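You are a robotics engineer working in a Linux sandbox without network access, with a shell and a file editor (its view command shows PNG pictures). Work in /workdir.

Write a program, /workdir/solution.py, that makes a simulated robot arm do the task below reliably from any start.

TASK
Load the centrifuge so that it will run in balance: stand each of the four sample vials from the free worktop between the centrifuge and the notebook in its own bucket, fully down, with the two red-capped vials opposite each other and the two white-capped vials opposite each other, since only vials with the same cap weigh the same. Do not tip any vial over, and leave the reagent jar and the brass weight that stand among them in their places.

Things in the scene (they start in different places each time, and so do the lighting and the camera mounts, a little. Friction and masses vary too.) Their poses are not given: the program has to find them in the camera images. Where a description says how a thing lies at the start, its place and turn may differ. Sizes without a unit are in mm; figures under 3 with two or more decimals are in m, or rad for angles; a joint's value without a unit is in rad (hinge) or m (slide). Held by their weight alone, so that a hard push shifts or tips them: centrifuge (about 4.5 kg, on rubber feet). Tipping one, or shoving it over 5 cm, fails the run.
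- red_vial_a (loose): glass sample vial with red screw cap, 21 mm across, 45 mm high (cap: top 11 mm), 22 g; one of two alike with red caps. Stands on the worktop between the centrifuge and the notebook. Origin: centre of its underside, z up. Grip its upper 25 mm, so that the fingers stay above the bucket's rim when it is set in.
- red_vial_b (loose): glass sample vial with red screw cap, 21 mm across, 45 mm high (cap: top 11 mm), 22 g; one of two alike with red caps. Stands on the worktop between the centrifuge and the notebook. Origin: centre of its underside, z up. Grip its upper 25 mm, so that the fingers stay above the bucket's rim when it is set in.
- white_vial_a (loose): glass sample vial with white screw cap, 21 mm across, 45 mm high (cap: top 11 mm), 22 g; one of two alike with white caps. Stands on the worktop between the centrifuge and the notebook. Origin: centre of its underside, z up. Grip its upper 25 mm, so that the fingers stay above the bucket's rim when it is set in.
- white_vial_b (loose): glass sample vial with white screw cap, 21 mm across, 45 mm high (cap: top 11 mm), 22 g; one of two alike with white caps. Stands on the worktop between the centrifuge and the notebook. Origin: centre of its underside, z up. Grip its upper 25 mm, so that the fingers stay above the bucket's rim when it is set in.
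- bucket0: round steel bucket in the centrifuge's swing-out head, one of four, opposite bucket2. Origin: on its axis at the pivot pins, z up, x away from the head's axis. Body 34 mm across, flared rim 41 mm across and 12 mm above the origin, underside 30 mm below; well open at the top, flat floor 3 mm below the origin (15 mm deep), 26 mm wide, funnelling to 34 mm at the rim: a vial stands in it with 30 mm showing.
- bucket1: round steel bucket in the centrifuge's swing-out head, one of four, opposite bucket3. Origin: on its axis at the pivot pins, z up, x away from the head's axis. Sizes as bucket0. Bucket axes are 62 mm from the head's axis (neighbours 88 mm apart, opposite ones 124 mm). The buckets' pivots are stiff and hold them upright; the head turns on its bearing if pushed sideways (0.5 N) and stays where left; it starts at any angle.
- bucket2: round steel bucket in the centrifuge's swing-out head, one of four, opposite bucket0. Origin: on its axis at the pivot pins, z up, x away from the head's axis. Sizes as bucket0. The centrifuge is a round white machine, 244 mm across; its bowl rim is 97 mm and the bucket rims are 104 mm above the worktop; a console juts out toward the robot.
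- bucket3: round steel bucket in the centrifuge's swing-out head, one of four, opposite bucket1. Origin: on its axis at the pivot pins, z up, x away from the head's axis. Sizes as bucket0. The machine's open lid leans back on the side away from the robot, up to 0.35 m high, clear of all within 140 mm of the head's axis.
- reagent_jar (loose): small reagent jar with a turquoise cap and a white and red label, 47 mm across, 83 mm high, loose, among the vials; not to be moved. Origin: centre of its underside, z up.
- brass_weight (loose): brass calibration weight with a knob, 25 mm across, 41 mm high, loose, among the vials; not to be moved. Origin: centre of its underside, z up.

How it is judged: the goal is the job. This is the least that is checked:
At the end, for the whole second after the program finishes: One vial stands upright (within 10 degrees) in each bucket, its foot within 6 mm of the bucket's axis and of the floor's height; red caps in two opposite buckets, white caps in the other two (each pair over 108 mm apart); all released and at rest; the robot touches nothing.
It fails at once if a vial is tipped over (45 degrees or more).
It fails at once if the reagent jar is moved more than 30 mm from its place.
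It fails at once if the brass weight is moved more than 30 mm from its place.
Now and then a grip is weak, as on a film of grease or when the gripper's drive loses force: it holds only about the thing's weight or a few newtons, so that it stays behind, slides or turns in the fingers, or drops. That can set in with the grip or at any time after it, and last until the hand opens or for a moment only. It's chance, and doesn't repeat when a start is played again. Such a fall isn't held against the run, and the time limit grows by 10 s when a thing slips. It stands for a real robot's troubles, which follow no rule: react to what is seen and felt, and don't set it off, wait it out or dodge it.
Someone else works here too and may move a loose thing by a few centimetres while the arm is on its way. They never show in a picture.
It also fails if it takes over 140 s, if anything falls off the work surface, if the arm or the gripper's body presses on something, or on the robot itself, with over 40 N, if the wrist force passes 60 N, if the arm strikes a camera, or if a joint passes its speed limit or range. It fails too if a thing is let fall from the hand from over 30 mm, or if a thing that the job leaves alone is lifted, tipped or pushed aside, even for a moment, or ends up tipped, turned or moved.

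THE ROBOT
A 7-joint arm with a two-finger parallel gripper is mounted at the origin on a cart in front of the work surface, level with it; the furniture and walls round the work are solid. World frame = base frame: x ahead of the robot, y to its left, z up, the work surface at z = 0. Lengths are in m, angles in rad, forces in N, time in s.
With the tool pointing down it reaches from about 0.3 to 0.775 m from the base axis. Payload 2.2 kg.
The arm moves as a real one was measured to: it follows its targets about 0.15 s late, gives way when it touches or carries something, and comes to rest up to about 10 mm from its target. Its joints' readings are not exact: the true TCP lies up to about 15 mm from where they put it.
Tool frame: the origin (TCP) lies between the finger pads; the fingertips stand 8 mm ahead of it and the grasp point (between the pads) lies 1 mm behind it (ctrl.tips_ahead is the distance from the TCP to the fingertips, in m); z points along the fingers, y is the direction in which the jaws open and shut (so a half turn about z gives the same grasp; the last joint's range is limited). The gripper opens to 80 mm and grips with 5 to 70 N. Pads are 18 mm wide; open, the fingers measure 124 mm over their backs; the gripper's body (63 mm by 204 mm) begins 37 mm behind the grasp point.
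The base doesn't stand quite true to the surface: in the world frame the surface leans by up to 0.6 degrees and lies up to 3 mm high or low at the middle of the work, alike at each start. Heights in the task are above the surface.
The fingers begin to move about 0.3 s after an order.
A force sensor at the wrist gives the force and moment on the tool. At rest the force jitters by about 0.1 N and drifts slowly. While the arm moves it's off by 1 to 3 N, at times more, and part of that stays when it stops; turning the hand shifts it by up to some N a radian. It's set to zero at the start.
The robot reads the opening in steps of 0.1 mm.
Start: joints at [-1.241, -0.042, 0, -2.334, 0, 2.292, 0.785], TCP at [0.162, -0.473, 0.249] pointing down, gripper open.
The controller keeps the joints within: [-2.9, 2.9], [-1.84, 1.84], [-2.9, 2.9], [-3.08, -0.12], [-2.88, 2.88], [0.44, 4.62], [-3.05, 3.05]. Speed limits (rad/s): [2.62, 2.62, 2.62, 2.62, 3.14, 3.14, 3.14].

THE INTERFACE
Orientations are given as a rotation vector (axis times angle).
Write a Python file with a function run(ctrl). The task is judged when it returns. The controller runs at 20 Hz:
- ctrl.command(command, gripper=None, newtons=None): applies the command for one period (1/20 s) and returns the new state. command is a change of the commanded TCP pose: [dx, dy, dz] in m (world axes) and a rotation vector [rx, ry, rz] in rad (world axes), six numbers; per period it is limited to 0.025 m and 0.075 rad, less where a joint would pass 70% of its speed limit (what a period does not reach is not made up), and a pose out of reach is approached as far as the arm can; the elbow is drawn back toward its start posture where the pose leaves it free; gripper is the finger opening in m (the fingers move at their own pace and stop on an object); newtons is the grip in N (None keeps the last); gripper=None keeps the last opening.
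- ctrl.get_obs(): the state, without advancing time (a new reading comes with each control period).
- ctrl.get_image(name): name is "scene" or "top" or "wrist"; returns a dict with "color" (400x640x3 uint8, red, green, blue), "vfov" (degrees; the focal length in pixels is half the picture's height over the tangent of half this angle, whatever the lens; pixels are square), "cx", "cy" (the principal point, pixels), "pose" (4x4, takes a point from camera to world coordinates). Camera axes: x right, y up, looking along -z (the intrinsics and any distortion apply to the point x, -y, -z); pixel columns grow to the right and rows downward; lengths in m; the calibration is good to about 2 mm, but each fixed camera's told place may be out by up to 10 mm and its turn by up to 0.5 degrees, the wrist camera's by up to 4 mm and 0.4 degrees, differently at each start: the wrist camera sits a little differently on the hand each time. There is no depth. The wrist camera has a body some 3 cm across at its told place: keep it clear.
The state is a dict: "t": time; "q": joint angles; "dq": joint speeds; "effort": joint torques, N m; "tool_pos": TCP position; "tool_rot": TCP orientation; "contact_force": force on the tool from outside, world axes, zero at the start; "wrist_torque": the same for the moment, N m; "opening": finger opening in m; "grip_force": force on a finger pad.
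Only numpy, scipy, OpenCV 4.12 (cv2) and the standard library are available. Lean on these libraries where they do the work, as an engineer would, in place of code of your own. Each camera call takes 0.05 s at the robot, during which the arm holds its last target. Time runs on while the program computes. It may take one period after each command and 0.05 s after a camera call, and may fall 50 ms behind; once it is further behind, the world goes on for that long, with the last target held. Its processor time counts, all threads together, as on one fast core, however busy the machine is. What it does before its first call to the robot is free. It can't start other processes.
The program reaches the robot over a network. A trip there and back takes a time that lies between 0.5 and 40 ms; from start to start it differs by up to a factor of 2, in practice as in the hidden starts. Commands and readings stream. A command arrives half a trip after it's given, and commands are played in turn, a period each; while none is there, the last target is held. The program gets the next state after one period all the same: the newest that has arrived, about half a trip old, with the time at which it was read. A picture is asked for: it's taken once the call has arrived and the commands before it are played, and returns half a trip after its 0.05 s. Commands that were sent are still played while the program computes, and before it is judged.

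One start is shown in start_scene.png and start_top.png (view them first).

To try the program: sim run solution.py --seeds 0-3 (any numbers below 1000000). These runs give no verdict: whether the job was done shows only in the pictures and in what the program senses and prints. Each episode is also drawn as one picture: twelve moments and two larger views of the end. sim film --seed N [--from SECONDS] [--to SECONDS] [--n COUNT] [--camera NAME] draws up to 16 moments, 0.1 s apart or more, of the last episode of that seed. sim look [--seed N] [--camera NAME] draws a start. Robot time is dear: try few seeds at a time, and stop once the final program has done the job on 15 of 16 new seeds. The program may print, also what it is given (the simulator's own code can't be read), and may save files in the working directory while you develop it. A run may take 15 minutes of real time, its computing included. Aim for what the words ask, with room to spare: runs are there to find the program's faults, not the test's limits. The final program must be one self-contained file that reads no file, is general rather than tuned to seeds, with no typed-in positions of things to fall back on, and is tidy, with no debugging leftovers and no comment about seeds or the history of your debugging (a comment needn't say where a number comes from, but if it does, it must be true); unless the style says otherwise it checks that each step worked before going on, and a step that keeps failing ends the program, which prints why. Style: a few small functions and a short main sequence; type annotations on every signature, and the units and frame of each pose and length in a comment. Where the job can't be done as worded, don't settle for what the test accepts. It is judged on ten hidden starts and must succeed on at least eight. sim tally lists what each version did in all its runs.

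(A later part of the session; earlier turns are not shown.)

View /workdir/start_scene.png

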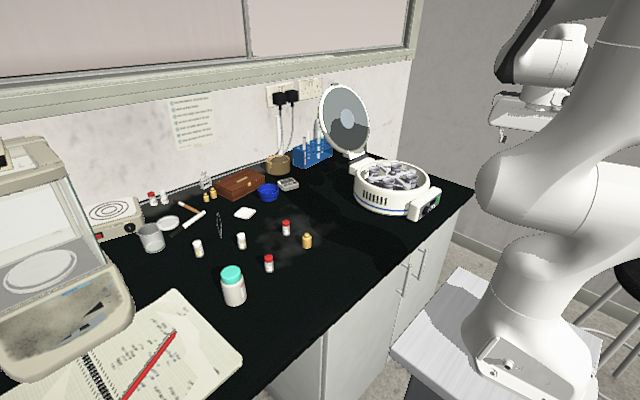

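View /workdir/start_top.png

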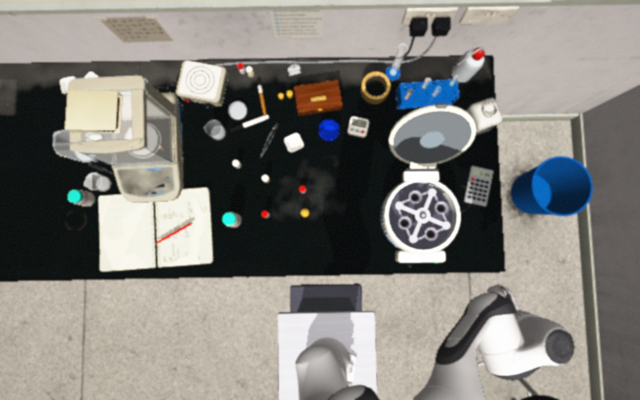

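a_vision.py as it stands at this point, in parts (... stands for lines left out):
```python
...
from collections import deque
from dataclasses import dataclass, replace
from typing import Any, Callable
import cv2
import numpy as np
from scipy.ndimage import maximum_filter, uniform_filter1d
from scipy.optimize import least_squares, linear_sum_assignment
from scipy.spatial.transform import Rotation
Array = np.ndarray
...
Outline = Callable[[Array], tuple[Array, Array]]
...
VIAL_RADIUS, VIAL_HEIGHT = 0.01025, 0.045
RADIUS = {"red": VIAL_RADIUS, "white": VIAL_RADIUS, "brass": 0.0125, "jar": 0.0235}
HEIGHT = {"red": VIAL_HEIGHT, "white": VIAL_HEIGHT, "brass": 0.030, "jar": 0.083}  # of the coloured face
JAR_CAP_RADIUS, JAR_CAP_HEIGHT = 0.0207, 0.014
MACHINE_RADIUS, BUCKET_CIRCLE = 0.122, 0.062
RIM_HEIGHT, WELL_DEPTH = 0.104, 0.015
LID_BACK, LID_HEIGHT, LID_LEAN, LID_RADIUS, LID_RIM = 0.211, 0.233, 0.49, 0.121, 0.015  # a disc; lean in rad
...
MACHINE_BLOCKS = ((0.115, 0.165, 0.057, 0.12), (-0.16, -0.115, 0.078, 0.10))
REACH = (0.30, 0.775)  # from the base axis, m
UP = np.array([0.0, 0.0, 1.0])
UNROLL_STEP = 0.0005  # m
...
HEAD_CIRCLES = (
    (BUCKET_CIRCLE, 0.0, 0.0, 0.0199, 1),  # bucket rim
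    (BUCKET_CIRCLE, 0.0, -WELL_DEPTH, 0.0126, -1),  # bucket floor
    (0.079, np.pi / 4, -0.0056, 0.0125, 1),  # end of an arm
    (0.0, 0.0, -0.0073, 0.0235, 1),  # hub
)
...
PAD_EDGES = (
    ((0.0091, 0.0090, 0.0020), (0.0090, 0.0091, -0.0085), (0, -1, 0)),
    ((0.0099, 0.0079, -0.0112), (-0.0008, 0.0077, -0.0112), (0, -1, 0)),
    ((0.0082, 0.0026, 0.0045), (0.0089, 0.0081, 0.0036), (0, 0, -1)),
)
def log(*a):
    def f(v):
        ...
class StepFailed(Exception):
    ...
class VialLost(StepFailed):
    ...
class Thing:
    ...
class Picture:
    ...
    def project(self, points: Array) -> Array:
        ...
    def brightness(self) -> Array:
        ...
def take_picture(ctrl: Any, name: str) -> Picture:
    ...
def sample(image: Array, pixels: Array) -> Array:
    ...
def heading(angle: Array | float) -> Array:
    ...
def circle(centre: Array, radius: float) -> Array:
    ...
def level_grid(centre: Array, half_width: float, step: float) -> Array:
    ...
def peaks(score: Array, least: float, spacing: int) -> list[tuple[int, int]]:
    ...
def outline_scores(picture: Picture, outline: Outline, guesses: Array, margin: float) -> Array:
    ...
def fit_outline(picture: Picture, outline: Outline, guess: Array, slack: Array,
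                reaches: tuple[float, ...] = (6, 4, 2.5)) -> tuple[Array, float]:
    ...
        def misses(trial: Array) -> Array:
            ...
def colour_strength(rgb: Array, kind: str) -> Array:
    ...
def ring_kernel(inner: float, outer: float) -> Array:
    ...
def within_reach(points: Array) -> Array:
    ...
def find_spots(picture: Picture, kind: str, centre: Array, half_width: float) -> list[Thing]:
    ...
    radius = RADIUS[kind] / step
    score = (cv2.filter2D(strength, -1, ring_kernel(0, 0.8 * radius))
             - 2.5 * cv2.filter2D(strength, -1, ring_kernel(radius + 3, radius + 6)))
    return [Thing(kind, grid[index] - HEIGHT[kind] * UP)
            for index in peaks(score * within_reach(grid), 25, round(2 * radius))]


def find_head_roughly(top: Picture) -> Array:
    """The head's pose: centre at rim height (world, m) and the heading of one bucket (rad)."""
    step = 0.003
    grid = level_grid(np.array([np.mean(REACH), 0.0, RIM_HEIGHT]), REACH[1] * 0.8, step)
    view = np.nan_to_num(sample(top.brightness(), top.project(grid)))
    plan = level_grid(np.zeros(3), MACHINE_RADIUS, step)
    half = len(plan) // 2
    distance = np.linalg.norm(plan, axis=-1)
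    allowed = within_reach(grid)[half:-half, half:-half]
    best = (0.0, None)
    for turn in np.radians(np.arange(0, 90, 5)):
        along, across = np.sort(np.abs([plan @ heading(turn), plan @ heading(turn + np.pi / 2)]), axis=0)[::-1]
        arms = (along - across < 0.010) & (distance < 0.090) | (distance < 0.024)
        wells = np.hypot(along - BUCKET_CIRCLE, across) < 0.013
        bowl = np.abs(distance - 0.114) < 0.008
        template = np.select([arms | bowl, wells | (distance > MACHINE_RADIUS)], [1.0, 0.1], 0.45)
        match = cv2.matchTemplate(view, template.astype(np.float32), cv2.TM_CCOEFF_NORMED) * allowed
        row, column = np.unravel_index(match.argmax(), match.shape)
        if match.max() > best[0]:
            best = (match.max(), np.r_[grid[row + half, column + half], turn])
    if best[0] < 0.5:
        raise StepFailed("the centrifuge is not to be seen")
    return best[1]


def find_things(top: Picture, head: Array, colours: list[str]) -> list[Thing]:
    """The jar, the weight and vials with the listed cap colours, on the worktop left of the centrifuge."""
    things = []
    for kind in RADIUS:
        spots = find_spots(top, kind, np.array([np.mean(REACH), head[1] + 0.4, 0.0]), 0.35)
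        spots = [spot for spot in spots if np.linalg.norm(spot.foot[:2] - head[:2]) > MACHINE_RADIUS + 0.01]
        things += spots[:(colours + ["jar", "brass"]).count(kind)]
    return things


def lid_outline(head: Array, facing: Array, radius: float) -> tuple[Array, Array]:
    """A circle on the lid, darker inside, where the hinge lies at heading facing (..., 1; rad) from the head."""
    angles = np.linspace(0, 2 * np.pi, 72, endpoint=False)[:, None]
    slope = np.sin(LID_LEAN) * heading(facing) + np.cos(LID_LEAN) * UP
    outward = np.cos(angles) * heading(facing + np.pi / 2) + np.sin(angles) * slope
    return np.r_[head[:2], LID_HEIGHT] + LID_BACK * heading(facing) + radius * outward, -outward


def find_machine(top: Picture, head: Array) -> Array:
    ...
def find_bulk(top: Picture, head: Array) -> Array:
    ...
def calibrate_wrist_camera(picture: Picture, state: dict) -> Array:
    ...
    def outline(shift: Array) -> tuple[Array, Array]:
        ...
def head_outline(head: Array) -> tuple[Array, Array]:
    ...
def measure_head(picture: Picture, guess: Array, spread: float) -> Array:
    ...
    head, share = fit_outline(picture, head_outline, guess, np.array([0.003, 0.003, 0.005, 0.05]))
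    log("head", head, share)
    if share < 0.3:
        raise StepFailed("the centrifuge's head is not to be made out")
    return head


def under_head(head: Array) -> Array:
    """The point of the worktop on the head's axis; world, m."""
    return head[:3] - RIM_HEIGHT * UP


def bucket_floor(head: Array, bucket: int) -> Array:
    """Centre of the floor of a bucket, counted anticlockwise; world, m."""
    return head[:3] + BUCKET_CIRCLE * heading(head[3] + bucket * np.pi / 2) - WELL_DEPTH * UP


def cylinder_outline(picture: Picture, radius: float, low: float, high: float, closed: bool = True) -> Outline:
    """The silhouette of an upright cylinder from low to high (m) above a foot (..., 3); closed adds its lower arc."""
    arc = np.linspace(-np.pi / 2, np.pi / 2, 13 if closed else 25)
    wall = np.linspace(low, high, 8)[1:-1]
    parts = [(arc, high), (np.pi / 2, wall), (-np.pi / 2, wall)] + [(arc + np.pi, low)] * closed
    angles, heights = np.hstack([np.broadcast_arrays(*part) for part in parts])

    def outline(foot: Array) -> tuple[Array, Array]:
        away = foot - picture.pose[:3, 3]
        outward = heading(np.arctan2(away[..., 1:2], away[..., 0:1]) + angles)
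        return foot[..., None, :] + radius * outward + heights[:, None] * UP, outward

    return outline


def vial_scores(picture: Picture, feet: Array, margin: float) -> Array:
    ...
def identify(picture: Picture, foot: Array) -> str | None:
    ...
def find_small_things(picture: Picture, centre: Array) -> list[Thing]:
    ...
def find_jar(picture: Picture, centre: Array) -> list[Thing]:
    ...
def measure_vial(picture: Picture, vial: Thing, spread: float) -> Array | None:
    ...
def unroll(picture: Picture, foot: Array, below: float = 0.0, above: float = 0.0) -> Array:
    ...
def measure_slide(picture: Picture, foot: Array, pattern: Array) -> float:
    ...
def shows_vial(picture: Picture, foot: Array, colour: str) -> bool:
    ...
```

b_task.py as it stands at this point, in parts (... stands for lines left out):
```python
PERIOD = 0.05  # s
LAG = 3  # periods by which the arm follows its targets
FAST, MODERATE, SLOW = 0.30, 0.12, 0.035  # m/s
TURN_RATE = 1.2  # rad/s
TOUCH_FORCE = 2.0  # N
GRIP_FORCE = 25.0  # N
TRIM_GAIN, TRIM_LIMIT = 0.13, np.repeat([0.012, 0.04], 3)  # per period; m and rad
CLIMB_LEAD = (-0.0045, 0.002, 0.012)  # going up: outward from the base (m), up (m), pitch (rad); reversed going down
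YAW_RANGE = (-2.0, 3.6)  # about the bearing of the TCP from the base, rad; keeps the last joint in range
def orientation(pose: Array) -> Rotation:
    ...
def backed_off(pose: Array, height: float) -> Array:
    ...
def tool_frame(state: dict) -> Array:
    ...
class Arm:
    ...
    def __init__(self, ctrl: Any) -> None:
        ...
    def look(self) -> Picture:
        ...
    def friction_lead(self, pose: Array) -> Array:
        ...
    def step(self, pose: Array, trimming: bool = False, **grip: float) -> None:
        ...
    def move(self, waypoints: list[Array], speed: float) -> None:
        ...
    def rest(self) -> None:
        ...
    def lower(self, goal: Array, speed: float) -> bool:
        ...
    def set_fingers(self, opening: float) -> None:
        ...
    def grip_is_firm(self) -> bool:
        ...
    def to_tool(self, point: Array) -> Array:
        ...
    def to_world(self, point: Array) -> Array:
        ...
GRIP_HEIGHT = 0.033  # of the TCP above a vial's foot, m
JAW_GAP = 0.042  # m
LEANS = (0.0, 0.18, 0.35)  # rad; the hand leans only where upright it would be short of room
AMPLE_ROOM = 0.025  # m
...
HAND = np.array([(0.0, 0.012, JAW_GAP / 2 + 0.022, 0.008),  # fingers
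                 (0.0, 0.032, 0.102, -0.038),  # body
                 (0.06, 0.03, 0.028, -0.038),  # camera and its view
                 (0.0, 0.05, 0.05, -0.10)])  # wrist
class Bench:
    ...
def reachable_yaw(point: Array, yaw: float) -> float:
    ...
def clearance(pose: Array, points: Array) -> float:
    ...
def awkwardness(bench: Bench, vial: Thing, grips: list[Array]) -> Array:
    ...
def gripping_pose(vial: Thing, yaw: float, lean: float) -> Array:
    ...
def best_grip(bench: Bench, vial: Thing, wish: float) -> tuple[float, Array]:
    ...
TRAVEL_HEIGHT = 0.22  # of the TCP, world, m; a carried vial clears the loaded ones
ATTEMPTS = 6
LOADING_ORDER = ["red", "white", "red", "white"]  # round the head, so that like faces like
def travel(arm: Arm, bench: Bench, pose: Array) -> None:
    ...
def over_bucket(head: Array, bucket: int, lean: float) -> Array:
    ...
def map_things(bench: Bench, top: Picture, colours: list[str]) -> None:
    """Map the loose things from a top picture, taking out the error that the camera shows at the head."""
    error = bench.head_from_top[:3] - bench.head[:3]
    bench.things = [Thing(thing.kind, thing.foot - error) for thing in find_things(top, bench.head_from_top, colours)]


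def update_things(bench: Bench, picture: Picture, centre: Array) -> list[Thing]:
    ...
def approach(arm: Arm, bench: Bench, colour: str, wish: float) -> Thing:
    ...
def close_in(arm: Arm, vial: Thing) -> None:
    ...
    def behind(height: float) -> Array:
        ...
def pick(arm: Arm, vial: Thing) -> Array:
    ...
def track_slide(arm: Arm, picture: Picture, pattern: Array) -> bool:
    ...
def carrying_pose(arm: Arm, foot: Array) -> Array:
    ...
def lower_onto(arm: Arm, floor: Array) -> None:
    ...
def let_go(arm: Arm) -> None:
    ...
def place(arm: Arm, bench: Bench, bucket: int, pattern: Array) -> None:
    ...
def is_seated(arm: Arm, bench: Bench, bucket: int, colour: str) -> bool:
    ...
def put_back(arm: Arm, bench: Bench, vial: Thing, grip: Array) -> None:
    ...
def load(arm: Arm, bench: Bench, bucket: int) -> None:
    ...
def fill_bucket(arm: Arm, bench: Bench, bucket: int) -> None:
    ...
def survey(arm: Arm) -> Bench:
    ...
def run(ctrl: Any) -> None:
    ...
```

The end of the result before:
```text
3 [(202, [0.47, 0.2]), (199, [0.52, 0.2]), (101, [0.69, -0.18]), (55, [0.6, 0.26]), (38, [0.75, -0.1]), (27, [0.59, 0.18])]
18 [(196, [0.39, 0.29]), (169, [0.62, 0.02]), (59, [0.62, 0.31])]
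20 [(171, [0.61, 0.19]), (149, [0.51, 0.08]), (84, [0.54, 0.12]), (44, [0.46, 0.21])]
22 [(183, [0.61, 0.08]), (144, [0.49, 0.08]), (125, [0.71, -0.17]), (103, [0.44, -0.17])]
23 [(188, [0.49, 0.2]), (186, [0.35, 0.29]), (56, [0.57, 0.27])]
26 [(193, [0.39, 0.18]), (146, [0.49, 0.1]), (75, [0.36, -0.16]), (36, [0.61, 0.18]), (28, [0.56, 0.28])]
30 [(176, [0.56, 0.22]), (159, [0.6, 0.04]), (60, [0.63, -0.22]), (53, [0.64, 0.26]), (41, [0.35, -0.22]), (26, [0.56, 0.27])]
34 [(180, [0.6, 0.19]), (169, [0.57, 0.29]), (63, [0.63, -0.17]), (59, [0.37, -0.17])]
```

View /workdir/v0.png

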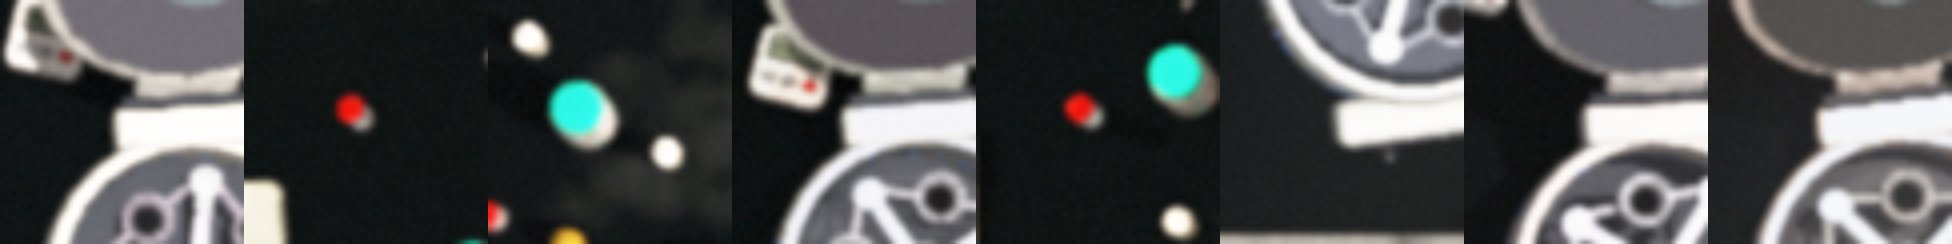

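```bash
cd /workdir; python3 - <<'E'
s=open('a_vision.py').read()
a=s.index('def find_things'); b=s.index('def lid_outline')
s=s[:a]+'''def find_things(top: Picture, head: Array, machine: Array, colours: list[str]) -> list[Thing]:
    """The jar, the weight and vials with the listed cap colours, on the worktop left of the centrifuge."""
    taken = under_head(head) + machine[machine[:, 2] < LID_HEIGHT - LID_RADIUS / 2]  # world, m
    things = []
    for kind in ("jar", "brass", "red", "white"):  # white last: the others have white sides
        spots = [spot for spot in find_spots(top, kind, np.array([np.mean(REACH), head[1] + 0.4, 0.0]), 0.35)
                 if np.linalg.norm(spot.foot[:2] - head[:2]) > MACHINE_RADIUS
                 and np.linalg.norm(spot.foot[:2] - taken[:, :2], axis=1).min() > 0.018]
        things += spots[:(colours + ["jar", "brass"]).count(kind)]
        taken = np.vstack([taken] + [circle(thing.foot, RADIUS[thing.kind]) for thing in things])
    return things


'''+s[b:]
# head helpers first
a=s.index('def under_head'); b=s.index('def cylinder_outline'); blk=s[a:b]; s=s[:a]+s[b:]
s=s.replace('def find_head_roughly',blk+'def find_head_roughly')
open('a_vision.py','w').write(s)
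s=open('b_task.py').read()
s=s.replace("    bench.things = [Thing(thing.kind, thing.foot - error) for thing in find_things(top, bench.head_from_top, colours)]",
"    things = find_things(top, bench.head_from_top, bench.machine, colours)\n    bench.things = [Thing(thing.kind, thing.foot - error) for thing in things]")
open('b_task.py','w').write(s)
E
cat > build.py <<'E'
import re
s=open('a_vision.py').read()+open('b_task.py').read()
open('dev.py','w').write(s+open('c_rec.py').read())
s=re.sub(r'def log\(\*a\):.*?print\(\*map\(f,a\)\)\n\n\n','',s,flags=re.S)
s=''.join(l for l in s.splitlines(True) if not re.match(r'\s*(log\(|self.state\["dbg"\])',l))
open('solution.py','w').write(s)
E
python3 build.py; wc solution.py; awk 'length>120{print NR": "length}' solution.py; cat solution.py | sed -n '1,330p'
```

```bash
cd /workdir; sleep 1; sed -n '331,$p' solution.py
```

```text
  822  5243 41356 solution.py
316: 126
487: 123
503: 124
"""Load four vials into the centrifuge, like caps opposite each other.

The top camera gives a rough map. Everything that needs millimetres is measured with the
wrist camera just before it is used, by fitting the thing's outline to the picture's edges.

Lengths are in m, angles in rad, forces in N, times in s. Frames:
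  world: the robot's base frame as the joint readings give it, z up;
  tool:  origin at the TCP, z along the fingers, y along the jaws' travel, camera on the +x side.
A pose is (x, y, z, yaw, lean): the TCP in the world, the heading of the tool's x axis, and how far the
hand leans from upright toward its camera's side.
"""
from collections import deque
from dataclasses import dataclass, replace
from typing import Any, Callable

import cv2
import numpy as np
from scipy.ndimage import maximum_filter, uniform_filter1d
from scipy.optimize import least_squares, linear_sum_assignment
from scipy.spatial.transform import Rotation

Array = np.ndarray
# Maps parameters (..., k) to edge points (..., n, 3) and unit steps to their darker side; world, m.
Outline = Callable[[Array], tuple[Array, Array]]

# Sizes of the things, m; heights are above the worktop.
VIAL_RADIUS, VIAL_HEIGHT = 0.01025, 0.045
RADIUS = {"red": VIAL_RADIUS, "white": VIAL_RADIUS, "brass": 0.0125, "jar": 0.0235}
HEIGHT = {"red": VIAL_HEIGHT, "white": VIAL_HEIGHT, "brass": 0.030, "jar": 0.083}  # of the coloured face
JAR_CAP_RADIUS, JAR_CAP_HEIGHT = 0.0207, 0.014
MACHINE_RADIUS, BUCKET_CIRCLE = 0.122, 0.062
RIM_HEIGHT, WELL_DEPTH = 0.104, 0.015
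LID_BACK, LID_HEIGHT, LID_LEAN, LID_RADIUS, LID_RIM = 0.211, 0.233, 0.49, 0.121, 0.015  # a disc; lean in rad
# The hinge and the console: (from, to) behind the head's axis, half width, height; m.
MACHINE_BLOCKS = ((0.115, 0.165, 0.057, 0.12), (-0.16, -0.115, 0.078, 0.10))
REACH = (0.30, 0.775)  # from the base axis, m
UP = np.array([0.0, 0.0, 1.0])
UNROLL_STEP = 0.0005  # m

# Circles seen on the head, m: (distance from its axis, turn from a bucket in rad, height above the rims,
# radius, +1 if darker outside or -1 if darker inside). Those off the axis come four times.
HEAD_CIRCLES = (
    (BUCKET_CIRCLE, 0.0, 0.0, 0.0199, 1),  # bucket rim
    (BUCKET_CIRCLE, 0.0, -WELL_DEPTH, 0.0126, -1),  # bucket floor
    (0.079, np.pi / 4, -0.0056, 0.0125, 1),  # end of an arm
    (0.0, 0.0, -0.0073, 0.0235, 1),  # hub
)
# Edges of a finger's dark pad: (one end, other end, step into the pad); tool frame, m, with y counted
# outward from the gripping face.
PAD_EDGES = (
    ((0.0091, 0.0090, 0.0020), (0.0090, 0.0091, -0.0085), (0, -1, 0)),
    ((0.0099, 0.0079, -0.0112), (-0.0008, 0.0077, -0.0112), (0, -1, 0)),
    ((0.0082, 0.0026, 0.0045), (0.0089, 0.0081, 0.0036), (0, 0, -1)),
)


class StepFailed(Exception):
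    """A step did not work; the message says why."""


class VialLost(StepFailed):
    """A vial is no longer where the map has it."""


@dataclass
class Thing:
    kind: str  # a key of RADIUS
    foot: Array  # centre of its underside; world, m


# ---------------------------------------------------------------- pictures

@dataclass
class Picture:
    rgb: Array  # float32
    focal: float  # px
    centre: Array  # principal point (column, row), px
    pose: Array  # 4x4, camera to world, m

    def project(self, points: Array) -> Array:
        """World points (..., 3), m, to (column, row), px."""
        local = (points - self.pose[:3, 3]) @ self.pose[:3, :3]
        return self.centre + self.focal * local[..., :2] * [-1, 1] / local[..., 2:]

    def brightness(self) -> Array:
        return np.maximum(np.maximum(self.rgb[..., 0], self.rgb[..., 1]), self.rgb[..., 2])


def take_picture(ctrl: Any, name: str) -> Picture:
    image = ctrl.get_image(name)
    focal = image["color"].shape[0] / 2 / np.tan(np.radians(image["vfov"]) / 2)
    return Picture(image["color"].astype(np.float32), focal, np.array([image["cx"], image["cy"]]), image["pose"])


def sample(image: Array, pixels: Array) -> Array:
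    """Image values at pixels (rows, n, 2); NaN outside the picture."""
    return cv2.remap(image, pixels.astype(np.float32), None, cv2.INTER_LINEAR, borderValue=(np.nan,) * 3)


def heading(angle: Array | float) -> Array:
    """Level unit vectors (..., 3); world."""
    return np.stack([np.cos(angle), np.sin(angle), np.zeros_like(angle)], axis=-1)


def circle(centre: Array, radius: float) -> Array:
    """Points (n, 3) round a level circle; world, m."""
    return centre + radius * heading(np.linspace(0, 2 * np.pi, 48, endpoint=False))


def level_grid(centre: Array, half_width: float, step: float) -> Array:
    """A square of points (n, n, 3) at the height of centre, x along the first axis; world, m."""
    ticks = np.arange(-round(half_width / step), round(half_width / step) + 1) * step
    return centre + np.stack(np.broadcast_arrays(ticks[:, None], ticks, 0.0), axis=-1)


def peaks(score: Array, least: float, spacing: int) -> list[tuple[int, int]]:
    """Indices of the local maxima above least, best first; spacing is in cells."""
    found = np.argwhere((score == maximum_filter(score, 2 * spacing + 1)) & (score > least))
    return sorted(map(tuple, found), key=lambda index: -score[index])


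def outline_scores(picture: Picture, outline: Outline, guesses: Array, margin: float) -> Array:
    """For each guess (m, k), how well (up to 1) the picture darkens across the outline over +-margin m."""
    light = np.log(picture.brightness() + 10)
    points, outward = outline(guesses)
    drop = (sample(light, picture.project(points - margin * outward))
            - sample(light, picture.project(points + margin * outward)))
    return np.tanh(np.nan_to_num(drop) / 0.4).mean(axis=1)


def fit_outline(picture: Picture, outline: Outline, guess: Array, slack: Array,
                reaches: tuple[float, ...] = (6, 4, 2.5)) -> tuple[Array, float]:
    """Pull the outline onto the edges within each of reaches (px) in turn.

    slack is how far each parameter is expected to be out. Returns the parameters and the share of
    the outline's points within the picture that ended on an edge.
    """
    light = picture.brightness()
    params = guess
    for reach in reaches:
        points, outward = outline(params)
        pixels = picture.project(points)
        normals = picture.project(points + 1e-4 * outward) - pixels
        normals /= np.linalg.norm(normals, axis=1, keepdims=True)
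        steps = np.arange(-reach, reach + 0.01, 0.125)
        across = pixels[:, None] + steps[:, None] * normals[:, None]
        drop = sample(light, across - normals[:, None]) - sample(light, across + normals[:, None])
        visible = np.isfinite(drop).all(axis=1)
        is_edge = (drop == maximum_filter(drop, (1, 13), mode="nearest")) & (drop > 6)
        is_edge[:, [0, -1]] = False
        best = np.where(is_edge, np.sqrt(np.abs(drop)) * np.exp(-2 * (steps / reach) ** 2), 0).argmax(axis=1)
        found = visible & is_edge.any(axis=1)
        edges = across[np.arange(len(best)), best]

        def misses(trial: Array) -> Array:
            gaps = ((picture.project(outline(trial)[0]) - edges) * normals).sum(axis=1)
            return np.r_[gaps[found], 0.5 * (trial - guess) / slack]

        fit = least_squares(misses, params, x_scale=slack, loss="cauchy", f_scale=reach / 4, max_nfev=12)
        params = fit.x
    return params, float((np.abs(fit.fun[:found.sum()]) < 1.2).sum() / max(visible.sum(), 1))


# ---------------------------------------------------------------- top camera: the rough map

def colour_strength(rgb: Array, kind: str) -> Array:
    """How strongly each pixel shows the colour of a kind of thing, in grey levels."""
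    red, green, blue = np.moveaxis(rgb, -1, 0)
    if kind == "red":
        return red - np.maximum(green, blue)
    if kind == "jar":
        return np.minimum(green, blue) - red
    if kind == "brass":
        return np.minimum(red, green) - blue
    return 2 * rgb.min(axis=-1) - rgb.max(axis=-1)


def ring_kernel(inner: float, outer: float) -> Array:
    """A filter that averages between two radii, in cells."""
    distance = np.hypot(*np.mgrid[-int(outer):int(outer) + 1, -int(outer):int(outer) + 1])
    ring = ((distance >= inner) & (distance <= outer)).astype(np.float32)
    return ring / ring.sum()


def within_reach(points: Array) -> Array:
    """Which world points (..., 3), m, lie ahead of the robot and within its reach."""
    return (points[..., 0] > REACH[0]) & (np.hypot(points[..., 0], points[..., 1]) < REACH[1])


def find_spots(picture: Picture, kind: str, centre: Array, half_width: float) -> list[Thing]:
    """Lone round spots of the kind's colour and size, best first, in a square about centre (world, m)."""
    step = 0.002
    grid = level_grid(centre + HEIGHT[kind] * UP, half_width, step)
    strength = np.nan_to_num(colour_strength(sample(picture.rgb, picture.project(grid)), kind)).clip(0)
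    radius = RADIUS[kind] / step
    score = (cv2.filter2D(strength, -1, ring_kernel(0, 0.8 * radius))
             - 2.5 * cv2.filter2D(strength, -1, ring_kernel(radius + 3, radius + 6)))
    return [Thing(kind, grid[index] - HEIGHT[kind] * UP)
            for index in peaks(score * within_reach(grid), 25, round(2 * radius))]


def under_head(head: Array) -> Array:
    """The point of the worktop on the head's axis; world, m."""
    return head[:3] - RIM_HEIGHT * UP


def bucket_floor(head: Array, bucket: int) -> Array:
    """Centre of the floor of a bucket, counted anticlockwise; world, m."""
    return head[:3] + BUCKET_CIRCLE * heading(head[3] + bucket * np.pi / 2) - WELL_DEPTH * UP


def find_head_roughly(top: Picture) -> Array:
    """The head's pose: centre at rim height (world, m) and the heading of one bucket (rad)."""
    step = 0.003
    grid = level_grid(np.array([np.mean(REACH), 0.0, RIM_HEIGHT]), REACH[1] * 0.8, step)
    view = np.nan_to_num(sample(top.brightness(), top.project(grid)))
    plan = level_grid(np.zeros(3), MACHINE_RADIUS, step)
    half = len(plan) // 2
    distance = np.linalg.norm(plan, axis=-1)
    allowed = within_reach(grid)[half:-half, half:-half]
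    best = (0.0, None)
    for turn in np.radians(np.arange(0, 90, 5)):
        along, across = np.sort(np.abs([plan @ heading(turn), plan @ heading(turn + np.pi / 2)]), axis=0)[::-1]
        arms = (along - across < 0.010) & (distance < 0.090) | (distance < 0.024)
        wells = np.hypot(along - BUCKET_CIRCLE, across) < 0.013
        bowl = np.abs(distance - 0.114) < 0.008
        template = np.select([arms | bowl, wells | (distance > MACHINE_RADIUS)], [1.0, 0.1], 0.45)
        match = cv2.matchTemplate(view, template.astype(np.float32), cv2.TM_CCOEFF_NORMED) * allowed
        row, column = np.unravel_index(match.argmax(), match.shape)
        if match.max() > best[0]:
            best = (match.max(), np.r_[grid[row + half, column + half], turn])
    if best[0] < 0.5:
        raise StepFailed("the centrifuge is not to be seen")
    return best[1]


def find_things(top: Picture, head: Array, machine: Array, colours: list[str]) -> list[Thing]:
    """The jar, the weight and vials with the listed cap colours, on the worktop left of the centrifuge."""
    taken = under_head(head) + machine[machine[:, 2] < LID_HEIGHT - LID_RADIUS / 2]  # world, m
    things = []
    for kind in ("jar", "brass", "red", "white"):  # white last: the others have white sides
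        spots = [spot for spot in find_spots(top, kind, np.array([np.mean(REACH), head[1] + 0.4, 0.0]), 0.35)
                 if np.linalg.norm(spot.foot[:2] - head[:2]) > MACHINE_RADIUS
                 and np.linalg.norm(spot.foot[:2] - taken[:, :2], axis=1).min() > 0.018]
        things += spots[:(colours + ["jar", "brass"]).count(kind)]
        taken = np.vstack([taken] + [circle(thing.foot, RADIUS[thing.kind]) for thing in things])
    return things


def lid_outline(head: Array, facing: Array, radius: float) -> tuple[Array, Array]:
    """A circle on the lid, darker inside, where the hinge lies at heading facing (..., 1; rad) from the head."""
    angles = np.linspace(0, 2 * np.pi, 72, endpoint=False)[:, None]
    slope = np.sin(LID_LEAN) * heading(facing) + np.cos(LID_LEAN) * UP
    outward = np.cos(angles) * heading(facing + np.pi / 2) + np.sin(angles) * slope
    return np.r_[head[:2], LID_HEIGHT] + LID_BACK * heading(facing) + radius * outward, -outward


def find_machine(top: Picture, head: Array) -> Array:
    """Points (n, 3) on the edges of the centrifuge; world axes, m, from under_head."""
    facings = np.radians(np.arange(-40, 41))[:, None]
    scores = outline_scores(top, lambda facing: lid_outline(head, facing, LID_RADIUS - LID_RIM), facings, 0.007)
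    facing = facings[scores.argmax()]
    back, left = heading(facing[0]), heading(facing[0] + np.pi / 2)
    lid = lid_outline(np.zeros(2), facing, LID_RADIUS)[0]
    blocks = [along * back + across * left + height * UP for start, end, half, height in MACHINE_BLOCKS
              for along in np.linspace(start, end, 4) for across in np.linspace(-half, half, 12)]
    return np.vstack([circle(RIM_HEIGHT * UP, MACHINE_RADIUS), lid, lid + 0.02 * back, blocks])


def find_bulk(top: Picture, head: Array) -> Array:
    """Points (n, 3; world, m) over whatever else is big enough that it may be tall, such as the balance."""
    step = 0.008
    grid = level_grid(np.array([np.mean(REACH), head[1] + 0.55, RIM_HEIGHT]), 0.3, step)
    view = np.nan_to_num(sample(top.brightness(), top.project(grid)))
    worktop = np.percentile(view[within_reach(grid)], 20)
    disc = (ring_kernel(0, 0.04 / step) > 0).astype(np.uint8)
    bulky = cv2.morphologyEx((view > worktop + 40).astype(np.uint8), cv2.MORPH_OPEN, disc)
    return grid[(bulky > cv2.erode(bulky, disc[3:-3, 3:-3])) & (grid[..., 0] > REACH[0])]


# ---------------------------------------------------------------- wrist camera: the fine measurements

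def calibrate_wrist_camera(picture: Picture, state: dict) -> Array:
    """How far the camera sits from its told place, judged by the finger pads; camera frame, m."""
    tool = Rotation.from_rotvec(state["tool_rot"])
    sides = np.array([[[1, 1, 1]], [[1, -1, 1]]])
    points = np.vstack([np.linspace(start, end, 10) for start, end, _ in PAD_EDGES]) + [0, state["opening"] / 2, 0]
    points = tool.apply((points * sides).reshape(-1, 3)) + state["tool_pos"]
    inward = tool.apply((np.repeat([edge[2] for edge in PAD_EDGES], 10, axis=0) * sides).reshape(-1, 3))

    def outline(shift: Array) -> tuple[Array, Array]:
        return points - shift[..., None, :], inward

    guesses = np.mgrid[-6:6.1:0.75, -6:6.1:0.75, -6:6.1:1.5].reshape(3, -1).T / 1000
    guess = guesses[outline_scores(picture, outline, guesses, 0.0007).argmax()]
    shift, share = fit_outline(picture, outline, guess, np.full(3, 0.003), (4, 2.5))
    if share < 0.55:
        raise StepFailed("the fingers are not to be seen in the wrist camera")
    return shift @ picture.pose[:3, :3]


def head_outline(head: Array) -> tuple[Array, Array]:
    """The Outline of the head for its pose (..., 4), as find_head_roughly gives it."""
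    points, darker = [], []
    for distance, turn, rise, radius, side in HEAD_CIRCLES:
        ring = heading(np.linspace(0, 2 * np.pi, 16 if distance else 32, endpoint=False))
        for quarter in range(4 if distance else 1):
            centre = head[..., :3] + distance * heading(head[..., 3] + turn + quarter * np.pi / 2) + rise * UP
            points.append(centre[..., None, :] + radius * ring)
            darker.append(side * ring)
    return np.concatenate(points, axis=-2), np.vstack(darker)


def measure_head(picture: Picture, guess: Array, spread: float) -> Array:
    """Refine the head's pose, whose centre may be out by spread, m."""
    for half_width, step, lifts, turns, margin in ((spread, 0.003, (-0.008, 0, 0.008), (-0.12, -0.06, 0, 0.06, 0.12), 0.0025),
                                                   (0.003, 0.001, (-0.004, 0, 0.004), (-0.03, 0, 0.03), 0.001)):
        centres = level_grid(guess[:3], half_width, step).reshape(-1, 3)
        guesses = np.vstack([np.c_[centres + lift * UP, np.full(len(centres), guess[3] + turn)]
                             for lift in lifts for turn in turns])
        guess = guesses[outline_scores(picture, head_outline, guesses, margin).argmax()]
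    head, share = fit_outline(picture, head_outline, guess, np.array([0.003, 0.003, 0.005, 0.05]))
    if share < 0.3:
        raise StepFailed("the centrifuge's head is not to be made out")
    return head


def cylinder_outline(picture: Picture, radius: float, low: float, high: float, closed: bool = True) -> Outline:
    """The silhouette of an upright cylinder from low to high (m) above a foot (..., 3); closed adds its lower arc."""
    arc = np.linspace(-np.pi / 2, np.pi / 2, 13 if closed else 25)
```

```text
    wall = np.linspace(low, high, 8)[1:-1]
    parts = [(arc, high), (np.pi / 2, wall), (-np.pi / 2, wall)] + [(arc + np.pi, low)] * closed
    angles, heights = np.hstack([np.broadcast_arrays(*part) for part in parts])

    def outline(foot: Array) -> tuple[Array, Array]:
        away = foot - picture.pose[:3, 3]
        outward = heading(np.arctan2(away[..., 1:2], away[..., 0:1]) + angles)
        return foot[..., None, :] + radius * outward + heights[:, None] * UP, outward

    return outline


def vial_scores(picture: Picture, feet: Array, margin: float) -> Array:
    """The outline_scores of a vial standing at each of feet (m, 3; world, m)."""
    return outline_scores(picture, cylinder_outline(picture, VIAL_RADIUS, 0.0, VIAL_HEIGHT), feet, margin)


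def identify(picture: Picture, foot: Array) -> str | None:
    """The kind of vial-sized thing at foot (world, m), by its colour; the weight is lower than a cap."""
    for kind, share in (("red", 0.45), ("white", 0.45), ("brass", 0.3)):
        patch = level_grid(foot + HEIGHT[kind] * UP, 0.004, 0.002)
        rgb = np.median(sample(picture.rgb, picture.project(patch)), axis=(0, 1))
        if colour_strength(rgb, kind) > max(share * rgb.max(), 50 if kind == "white" else 20):
            return kind
    return None


def find_small_things(picture: Picture, centre: Array) -> list[Thing]:
    """Vials and the weight standing on the worktop within 9 cm of centre (world, m), to a few mm."""
    grid = level_grid(centre, 0.09, 0.002)
    score = vial_scores(picture, grid.reshape(-1, 3), 0.0025).reshape(grid.shape[:2])
    feet = [grid[index] for index in peaks(score, 0.8, 10)]
    return [Thing(kind, foot) for foot in feet if (kind := identify(picture, foot))]


def find_jar(picture: Picture, centre: Array) -> list[Thing]:
    """The jar, if it stands near centre (world, m) and the fingers leave enough of its cap in view."""
    turquoise = replace(picture, rgb=np.dstack([colour_strength(picture.rgb, "jar").clip(0, 50)] * 3))
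    cap = cylinder_outline(picture, JAR_CAP_RADIUS, HEIGHT["jar"] - JAR_CAP_HEIGHT, HEIGHT["jar"])
    for spot in find_spots(picture, "jar", centre, 0.17)[:1]:
        place, share = fit_outline(turquoise, lambda place: cap(np.r_[place, centre[2]]), spot.foot[:2],
                                   np.full(2, 0.01), (14, 8, 5))
        if share > 0.6:
            return [Thing("jar", np.r_[place, centre[2]])]
    return []


def measure_vial(picture: Picture, vial: Thing, spread: float) -> Array | None:
    """The foot (world, m) of a vial within spread (m) of its place on the map; None if its cap is indistinct."""
    guesses = np.vstack([level_grid(vial.foot + lift * UP, spread, 0.001).reshape(-1, 3)
                         for lift in np.linspace(-spread, spread, 7)])
    scores = vial_scores(picture, guesses, 0.0008)
    if scores.max() < 0.4:
        raise StepFailed("the vial is not where it should be")
    if vial.kind == "red":
        picture = replace(picture, rgb=picture.rgb - picture.rgb[..., 1:2])  # keeps the red, drops the greys
    cap = cylinder_outline(picture, VIAL_RADIUS, VIAL_HEIGHT - 0.009, VIAL_HEIGHT, closed=False)
    foot, share = fit_outline(picture, cap, guesses[scores.argmax()], np.full(3, spread), (4, 2.5))
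    return foot if share > 0.7 else None


def unroll(picture: Picture, foot: Array, below: float = 0.0, above: float = 0.0) -> Array:
    """Redness or yellowness over the near side of a vial at foot (world, m), extended below and above (m).

    Unlike the silhouette, this pattern shows against any background.
    """
    toward = picture.pose[:3, 3] - foot
    front = foot + VIAL_RADIUS * heading(np.arctan2(toward[1], toward[0]) + np.linspace(-0.6, 0.6, 15))
    heights = np.arange(0.005 - below, VIAL_HEIGHT - 0.002 + above, UNROLL_STEP)
    rgb = sample(picture.rgb, picture.project(front + heights[:, None, None] * UP)) + 10
    return np.nan_to_num(1 - rgb[..., 2] / rgb[..., 0])


def measure_slide(picture: Picture, foot: Array, pattern: Array) -> float:
    """How far (m) a vial that unrolled to pattern is seen to have slid down from foot (world, m)."""
    most = 0.016
    match = cv2.matchTemplate(unroll(picture, foot, most, 0.005), pattern, cv2.TM_CCOEFF_NORMED).ravel()
    return most - match.argmax() * UNROLL_STEP if match.max() > 0.6 else 0.0


def shows_vial(picture: Picture, foot: Array, colour: str) -> bool:
    """Whether a vial of this colour stands at foot (world, m). The white-capped ones hold a yellow sample."""
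    pattern = unroll(picture, foot)
    return identify(picture, foot) == colour and np.percentile(pattern, 97) - np.percentile(pattern, 20) > 0.1


# ---------------------------------------------------------------- the arm

PERIOD = 0.05  # s
LAG = 3  # periods by which the arm follows its targets
FAST, MODERATE, SLOW = 0.30, 0.12, 0.035  # m/s
TURN_RATE = 1.2  # rad/s
TOUCH_FORCE = 2.0  # N
GRIP_FORCE = 25.0  # N
TRIM_GAIN, TRIM_LIMIT = 0.13, np.repeat([0.012, 0.04], 3)  # per period; m and rad
CLIMB_LEAD = (-0.0045, 0.002, 0.012)  # going up: outward from the base (m), up (m), pitch (rad); reversed going down
YAW_RANGE = (-2.0, 3.6)  # about the bearing of the TCP from the base, rad; keeps the last joint in range


def orientation(pose: Array) -> Rotation:
    """Tool to world, for a pose."""
    return Rotation.from_euler("xyz", [np.pi, pose[4], pose[3]])


def backed_off(pose: Array, height: float) -> Array:
    """The pose slid along the tool's axis until the TCP is at height (world, m)."""
    return np.r_[pose[:3] + (height - pose[2]) * (UP + np.tan(pose[4]) * heading(pose[3])), pose[3:]]


def tool_frame(state: dict) -> Array:
    """4x4, tool to world, m, from a reading of the robot."""
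    frame = np.eye(4)
    frame[:3] = np.c_[Rotation.from_rotvec(state["tool_rot"]).as_matrix(), state["tool_pos"]]
    return frame


class Arm:
    """Moves the hand through poses, and takes calibrated pictures with its camera."""

    def __init__(self, ctrl: Any) -> None:
        self.ctrl = ctrl
        self.state = ctrl.get_obs()
        self.frame = tool_frame(self.state)  # as of the latest reading or picture
        position, rotation = self.state["tool_pos"], Rotation.from_rotvec(self.state["tool_rot"])
        self.sent = (position, rotation)  # the controller's target; world, m
        self.pose = np.r_[position, rotation.as_euler("xyz")[2], 0.0]  # the pose aimed at
        self.home = self.pose  # out of the top camera's way
        self.recent = deque([self.pose] * (LAG + 1), maxlen=LAG + 1)
        self.climb = 0.0  # from -1 after going down to +1 after going up
        self.trim = np.zeros(6)  # feedback added to the aim; world, m and rotation vector
        self.held: Array | None = None  # the foot of the vial in the fingers; tool frame, m
        picture = take_picture(ctrl, "wrist")
        self.tool_in_camera = np.linalg.inv(picture.pose) @ self.frame  # 4x4, m, as told
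        self.camera_shift = calibrate_wrist_camera(picture, self.state)  # camera frame, m

    def look(self) -> Picture:
        """Wait for the hand to stop, then take a wrist picture."""
        self.rest()
        picture = take_picture(self.ctrl, "wrist")
        self.frame = picture.pose @ self.tool_in_camera
        pose = picture.pose.copy()
        pose[:3, 3] += pose[:3, :3] @ self.camera_shift
        return replace(picture, pose=pose)

    def friction_lead(self, pose: Array) -> Array:
        """What to add to the aim on the way to pose against joint friction; laid out like trim."""
        travelled = pose[:3] - self.pose[:3]
        if np.linalg.norm(travelled) > 2e-4:
            self.climb += np.clip(travelled[2] / np.linalg.norm(travelled) - self.climb, -0.5, 0.5)
        outward = heading(np.arctan2(pose[1], pose[0]))
        return self.climb * np.r_[CLIMB_LEAD[0] * outward + CLIMB_LEAD[1] * UP, CLIMB_LEAD[2] * np.cross(UP, outward)]

    def step(self, pose: Array, trimming: bool = False, **grip: float) -> None:
        """Aim at pose for one period. If trimming, feed back all of the following error but its height."""
        extra = self.trim + self.friction_lead(pose)
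        position, rotation = pose[:3] + extra[:3], Rotation.from_rotvec(extra[3:]) * orientation(pose)
        self.state = self.ctrl.command(np.r_[position - self.sent[0], (rotation * self.sent[1].inv()).as_rotvec()], **grip)
        self.frame, self.sent, self.pose = tool_frame(self.state), (position, rotation), pose
        self.recent.append(pose)
        due = self.recent[0]
        error = np.r_[due[:2] - self.state["tool_pos"][:2], 0.0,
                      (orientation(due) * Rotation.from_rotvec(self.state["tool_rot"]).inv()).as_rotvec()]
        if trimming:
            self.trim = np.clip(self.trim + TRIM_GAIN * error, -TRIM_LIMIT, TRIM_LIMIT)
        if self.held is not None and self.state["opening"] < VIAL_RADIUS:
            self.held = None
            raise VialLost("the vial has slipped out of the fingers")

    def move(self, waypoints: list[Array], speed: float) -> None:
        """Pass through the poses at speed (m/s), with rounded corners. Slow moves are trimmed."""
        poses = np.array([self.pose, *waypoints])
        legs = np.diff(poses, axis=0)
        durations = np.maximum(np.linalg.norm(legs[:, :3], axis=1) / speed, np.linalg.norm(legs[:, 3:], axis=1) / TURN_RATE)
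        times = np.r_[0, np.cumsum(durations + 1e-6)]
        blend = 4 if speed > MODERATE else 2  # periods to either side
        ticks = np.arange(-blend, times[-1] / PERIOD + blend + 1) * PERIOD
        path = np.stack([np.interp(ticks, times, column) for column in poses.T], axis=1)
        for pose in uniform_filter1d(path, 2 * blend + 1, axis=0, mode="nearest")[1:]:
            if speed >= FAST:
                self.trim *= 0.9  # it holds only near where it was learnt
            self.step(pose, trimming=speed < MODERATE)

    def rest(self) -> None:
        """Hold the aim until the hand has all but stopped."""
        for count in range(20):
            before = self.state["tool_pos"]
            self.step(self.pose)
            if count >= LAG and np.linalg.norm(self.state["tool_pos"] - before) < 0.0004:
                break

    def lower(self, goal: Array, speed: float) -> bool:
        """Go down to the pose goal at speed (m/s). Returns True if a touch ended it early."""
        forces = [self.state["contact_force"][2]] * 3
        for pose in np.linspace(self.pose, goal, int(np.linalg.norm(goal - self.pose) / speed / PERIOD) + 2)[1:]:
            self.step(pose, trimming=True)
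            forces.append(self.state["contact_force"][2])
            if min(forces[-3:]) - np.median(forces) > TOUCH_FORCE:
                return True
        return False

    def set_fingers(self, opening: float) -> None:
        """Open or close to opening (m) and wait until the fingers have stopped."""
        self.held = None
        for count in range(40):
            before = self.state["opening"]
            self.step(self.pose, gripper=opening, newtons=GRIP_FORCE)
            if count > 9 and abs(self.state["opening"] - before) < 0.0002:
                break

    def grip_is_firm(self) -> bool:
        return self.state["grip_force"] > 0.8 * GRIP_FORCE

    def to_tool(self, point: Array) -> Array:
        """A world point in the tool frame, m."""
        return (point - self.frame[:3, 3]) @ self.frame[:3, :3]

    def to_world(self, point: Array) -> Array:
        """A tool-frame point in the world, m."""
        return self.frame[:3, :3] @ point + self.frame[:3, 3]


# ---------------------------------------------------------------- choosing a grip

GRIP_HEIGHT = 0.033  # of the TCP above a vial's foot, m
JAW_GAP = 0.042  # m
LEANS = (0.0, 0.18, 0.35)  # rad; the hand leans only where upright it would be short of room
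AMPLE_ROOM = 0.025  # m
# The hand as boxes that reach back along its path: (centre x, half size in x and y, front z); tool frame, m.
HAND = np.array([(0.0, 0.012, JAW_GAP / 2 + 0.022, 0.008),  # fingers
                 (0.0, 0.032, 0.102, -0.038),  # body
                 (0.06, 0.03, 0.028, -0.038),  # camera and its view
                 (0.0, 0.05, 0.05, -0.10)])  # wrist


@dataclass
class Bench:
    head: Array  # see find_head_roughly
    head_from_top: Array  # the same as the top camera has it
    things: list[Thing]  # those on the worktop
    machine: Array  # see find_machine
    bulk: Array  # see find_bulk


def reachable_yaw(point: Array, yaw: float) -> float:
    """The yaw (rad) nearest to the given heading that the last joint allows above a world point (m)."""
    low, high = np.arctan2(point[1], point[0]) + np.array(YAW_RANGE)
    middle = (low + high) / 2
    return float(np.clip(middle + (yaw - middle + np.pi) % (2 * np.pi) - np.pi, low, high))


def clearance(pose: Array, points: Array) -> float:
    """The least gap (m, negative for overlap) between world points and the hand on its way in to pose."""
    x, y, z = orientation(pose).inv().apply(points - pose[:3]).T[..., None]
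    beyond = np.stack([np.abs(x - HAND[:, 0]) - HAND[:, 1], np.abs(y) - HAND[:, 2], z - HAND[:, 3]])
    return float(np.min(np.linalg.norm(beyond.clip(0), axis=0) + beyond.max(axis=0).clip(max=0), initial=1.0))


def awkwardness(bench: Bench, vial: Thing, grips: list[Array]) -> Array:
    """For each gripping pose, how far (m) it falls short of ample room, with a charge for leaning."""
    solids = np.vstack([bench.machine + under_head(bench.head)]
                       + [circle(thing.foot + max(HEIGHT[thing.kind], VIAL_HEIGHT) * UP, RADIUS[thing.kind])
                          for thing in bench.things if thing is not vial])
    short = (AMPLE_ROOM - np.array([[clearance(grip, solids), clearance(grip, bench.bulk)] for grip in grips])).clip(0)
    return short[:, 0] ** 2 / AMPLE_ROOM + 0.2 * short[:, 1] + 0.06 * np.array(grips)[:, 4]


def gripping_pose(vial: Thing, yaw: float, lean: float) -> Array:
    return np.r_[vial.foot + GRIP_HEIGHT * UP, yaw, lean]


def best_grip(bench: Bench, vial: Thing, wish: float) -> tuple[float, Array]:
    """The least awkwardness (m) and its gripping pose; among equals, the one with its yaw nearest wish (rad)."""
    yaws = np.arctan2(vial.foot[1], vial.foot[0]) + np.linspace(*YAW_RANGE, 57)
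    grips = [gripping_pose(vial, yaw, lean) for lean in LEANS for yaw in yaws]
    costs = awkwardness(bench, vial, grips)
    best = np.argmin(costs + 0.001 * np.abs(np.array(grips)[:, 3] - wish))
    return costs[best], grips[best]


# ---------------------------------------------------------------- the job

TRAVEL_HEIGHT = 0.22  # of the TCP, world, m; a carried vial clears the loaded ones
ATTEMPTS = 6
LOADING_ORDER = ["red", "white", "red", "white"]  # round the head, so that like faces like


def travel(arm: Arm, bench: Bench, pose: Array) -> None:
    """Go to travel height behind pose, crossing and turning on the side of the head away from the lid."""
    start, end = backed_off(arm.pose, TRAVEL_HEIGHT), backed_off(pose, TRAVEL_HEIGHT)
    lane = np.r_[bench.head[0], bench.head[1] + 0.4, np.full(3, np.inf)]  # upper bounds on the pose
    arm.move([start, np.minimum(start, lane), np.minimum(end, lane), end], FAST)


def over_bucket(head: Array, bucket: int, lean: float) -> Array:
    """The pose above a bucket that has the camera over the hub, whence it sees the most of the head."""
    floor = bucket_floor(head, bucket)
    yaw = reachable_yaw(floor, head[3] + bucket * np.pi / 2 + np.pi)
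    return np.r_[floor[:2], TRAVEL_HEIGHT, yaw, lean]


def map_things(bench: Bench, top: Picture, colours: list[str]) -> None:
    """Map the loose things from a top picture, taking out the error that the camera shows at the head."""
    error = bench.head_from_top[:3] - bench.head[:3]
    things = find_things(top, bench.head_from_top, bench.machine, colours)
    bench.things = [Thing(thing.kind, thing.foot - error) for thing in things]


def update_things(bench: Bench, picture: Picture, centre: Array) -> list[Thing]:
    """Correct the map from a wrist picture of the worktop about centre (world, m). Returns the things seen."""
    seen = find_small_things(picture, centre) + find_jar(picture, centre)
    gaps = np.array([[np.linalg.norm(old.foot - new.foot) if old.kind == new.kind else 1.0 for new in seen]
                     for old in bench.things]).clip(max=0.08)
    replaced = [old for old, new in zip(*linear_sum_assignment(gaps)) if gaps[old, new] < 0.08]
    bench.things = seen + [thing for index, thing in enumerate(bench.things) if index not in replaced]
    return seen


def approach(arm: Arm, bench: Bench, colour: str, wish: float) -> Thing:
    """Line the hand up behind a vial of this colour, at a yaw near wish (rad) if there is room."""
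    options = [best_grip(bench, thing, wish) for thing in bench.things if thing.kind == colour]
    if not options:
        raise VialLost(f"no {colour} vial is standing on the worktop")
    _, grip = min(options, key=lambda option: option[0])
    for _ in range(3):
        travel(arm, bench, grip)
        centre = grip[:3] - GRIP_HEIGHT * UP
        vials = [thing for thing in update_things(bench, arm.look(), centre) if thing.kind == colour]
        if not vials:
            raise VialLost(f"the {colour} vial is not where it was")
        vial = min(vials, key=lambda thing: np.linalg.norm(thing.foot - centre))
        cost, grip = best_grip(bench, vial, arm.pose[3])
        if awkwardness(bench, vial, [gripping_pose(vial, *arm.pose[3:])])[0] < cost + 0.004:
            return vial
    raise StepFailed("found no steady way to grip the vial")


def close_in(arm: Arm, vial: Thing) -> None:
    """Bring the open fingers down round the vial ahead of the hand, measuring it anew on the way."""
    def behind(height: float) -> Array:
        return backed_off(gripping_pose(vial, *arm.pose[3:]), vial.foot[2] + height)

    if arm.state["opening"] < JAW_GAP - 0.003:
        raise StepFailed("the fingers are not open")
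    spread = 0.012
    for heights, speed in (((0.19, 0.10), 1.5 * MODERATE), ((0.085, 0.068), 1.5 * SLOW)):
        arm.move([behind(height) for height in heights], speed)
        if (foot := measure_vial(arm.look(), vial, spread)) is not None:
            vial.foot, spread = foot, 0.003
    arm.move([behind(0.060)], SLOW)
    if arm.lower(behind(GRIP_HEIGHT), SLOW):
        raise StepFailed("the fingers met something on the way down")


def pick(arm: Arm, vial: Thing) -> Array:
    """Grip the vial between the open fingers, lift it and check that the grip holds. Returns it unrolled."""
    picture = arm.look()
    if vial_scores(picture, vial.foot[None], 0.003)[0] < 0.35:
        raise StepFailed("the vial is not between the fingers")
    pattern, held = unroll(picture, vial.foot), arm.to_tool(vial.foot) * [1, 0, 1]
    arm.set_fingers(0.0)
    if abs(arm.state["opening"] - 2 * VIAL_RADIUS) > 0.003:
        raise StepFailed("the fingers did not close on the vial")
    arm.held = held
    for pose in np.linspace(arm.pose, backed_off(arm.pose, arm.pose[2] + 0.025), 12)[1:]:
        if arm.grip_is_firm():
            arm.step(pose, trimming=True)
    if track_slide(arm, arm.look(), pattern) or not arm.grip_is_firm():
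        raise StepFailed("the grip is weak")
    return pattern


def track_slide(arm: Arm, picture: Picture, pattern: Array) -> bool:
    """Whether the held vial has slid down in the fingers; if so, note where it is now."""
    foot = arm.to_world(arm.held)
    slide = measure_slide(picture, foot, pattern)
    if slide > 0.003:
        arm.held = arm.to_tool(foot - slide * UP)
    return slide > 0.003


def carrying_pose(arm: Arm, foot: Array) -> Array:
    """The pose, at the present yaw and lean, that puts the held vial's foot at a world point (m)."""
    return np.r_[foot - orientation(arm.pose).apply(arm.held), arm.pose[3:]]


def lower_onto(arm: Arm, floor: Array) -> None:
    """Lower the held vial onto floor (world, m) until it touches, then stop pressing."""
    goal = carrying_pose(arm, floor)
    goal[2] = floor[2] + GRIP_HEIGHT - 0.008  # any lower and the fingertips would meet a bucket's rim
    if arm.lower(goal, 0.6 * SLOW):
        arm.step(np.r_[arm.pose[:2], arm.state["tool_pos"][2], arm.pose[3:]])


def let_go(arm: Arm) -> None:
    """Open the fingers and draw them back, clear of the vial."""
    arm.set_fingers(JAW_GAP)
    arm.move([backed_off(arm.pose, min(arm.pose[2] + 0.035, TRAVEL_HEIGHT))], 2 * SLOW)


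def place(arm: Arm, bench: Bench, bucket: int, pattern: Array) -> None:
    """Carry the held vial to the bucket and stand it on its floor."""
    travel(arm, bench, over_bucket(bench.head, bucket, arm.pose[4]))
    for spread, over_rim, speed in ((0.015, 0.030, MODERATE), (0.003, 0.004, SLOW)):
        picture = arm.look()
        bench.head = measure_head(picture, bench.head, spread)
        track_slide(arm, picture, pattern)
        goal = carrying_pose(arm, bucket_floor(bench.head, bucket) + (WELL_DEPTH + over_rim) * UP)
        arm.move([goal + [0, 0, 0.012, 0, 0], goal], speed)
    floor = bucket_floor(bench.head, bucket)
    lower_onto(arm, floor)
    track_slide(arm, arm.look(), pattern)
    gap = arm.to_world(arm.held)[2] - floor[2]
    if gap > 0.008:
        raise StepFailed(f"the vial stopped {gap * 1000:.0f} mm above the bucket's floor")


def is_seated(arm: Arm, bench: Bench, bucket: int, colour: str) -> bool:
    """Whether a vial of this colour stands fully down in the bucket below the hand."""
    picture = arm.look()
    bench.head = measure_head(picture, bench.head, 0.009)
    return shows_vial(picture, bucket_floor(bench.head, bucket), colour)


def put_back(arm: Arm, bench: Bench, vial: Thing, grip: Array) -> None:
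    """Stand the held vial where it was gripped, at the pose grip."""
    if arm.pose[2] > RIM_HEIGHT:
        arm.move([np.r_[arm.pose[:2], TRAVEL_HEIGHT, arm.pose[3:]]], MODERATE)
        travel(arm, bench, grip)
        arm.move([carrying_pose(arm, vial.foot + 0.015 * UP)], MODERATE)
    lower_onto(arm, vial.foot)


def load(arm: Arm, bench: Bench, bucket: int) -> None:
    """One attempt at filling the bucket. If it fails, the hand is left empty."""
    colour = LOADING_ORDER[bucket]
    vial = approach(arm, bench, colour, over_bucket(bench.head, bucket, 0.0)[3])
    try:
        close_in(arm, vial)
        grip = arm.pose
        place(arm, bench, bucket, pick(arm, vial))
    except StepFailed:
        if arm.held is not None:
            put_back(arm, bench, vial, grip)
        raise
    finally:
        let_go(arm)
    if not is_seated(arm, bench, bucket, colour):
        raise VialLost("the vial is not standing in its bucket")
    bench.things = [thing for thing in bench.things if thing is not vial]


def fill_bucket(arm: Arm, bench: Bench, bucket: int) -> None:
    """Load the bucket, trying again after a failure and mapping the worktop anew after a loss."""
    for _ in range(ATTEMPTS):
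        try:
            return load(arm, bench, bucket)
        except StepFailed as failure:
            print(f"bucket {bucket}, at {arm.state['t']:.0f} s: {failure}")
            lost = isinstance(failure, VialLost) and arm.pose[2] > RIM_HEIGHT
        if lost:
            travel(arm, bench, over_bucket(bench.head, bucket, 0.0))
            seated = is_seated(arm, bench, bucket, LOADING_ORDER[bucket])
            travel(arm, bench, np.r_[arm.home[:3], reachable_yaw(arm.home, arm.pose[3]), 0.0])
            map_things(bench, take_picture(arm.ctrl, "top"), LOADING_ORDER[bucket + seated:])
            if seated:
                return None
    raise StepFailed(f"bucket {bucket} could not be loaded in {ATTEMPTS} attempts")


def survey(arm: Arm) -> Bench:
    """Map the worktop from the top camera, then measure the head from above it."""
    top = take_picture(arm.ctrl, "top")
    head = find_head_roughly(top)
    bench = Bench(head, head, [], find_machine(top, head), find_bulk(top, head))
    arm.step(arm.pose, gripper=JAW_GAP)
    travel(arm, bench, np.r_[head[:3], 0.0, 0.0])
    bench.head = measure_head(arm.look(), head, 0.027)
    map_things(bench, top, LOADING_ORDER)
    return bench


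def run(ctrl: Any) -> None:
    cv2.setNumThreads(1)
    try:
        arm = Arm(ctrl)
        bench = survey(arm)
        for bucket in range(4):
            fill_bucket(arm, bench, bucket)
        arm.move([backed_off(arm.pose, TRAVEL_HEIGHT)], MODERATE)
        print("All four vials are seated.")
    except StepFailed as failure:
        print(f"Stopped: {failure}")
```

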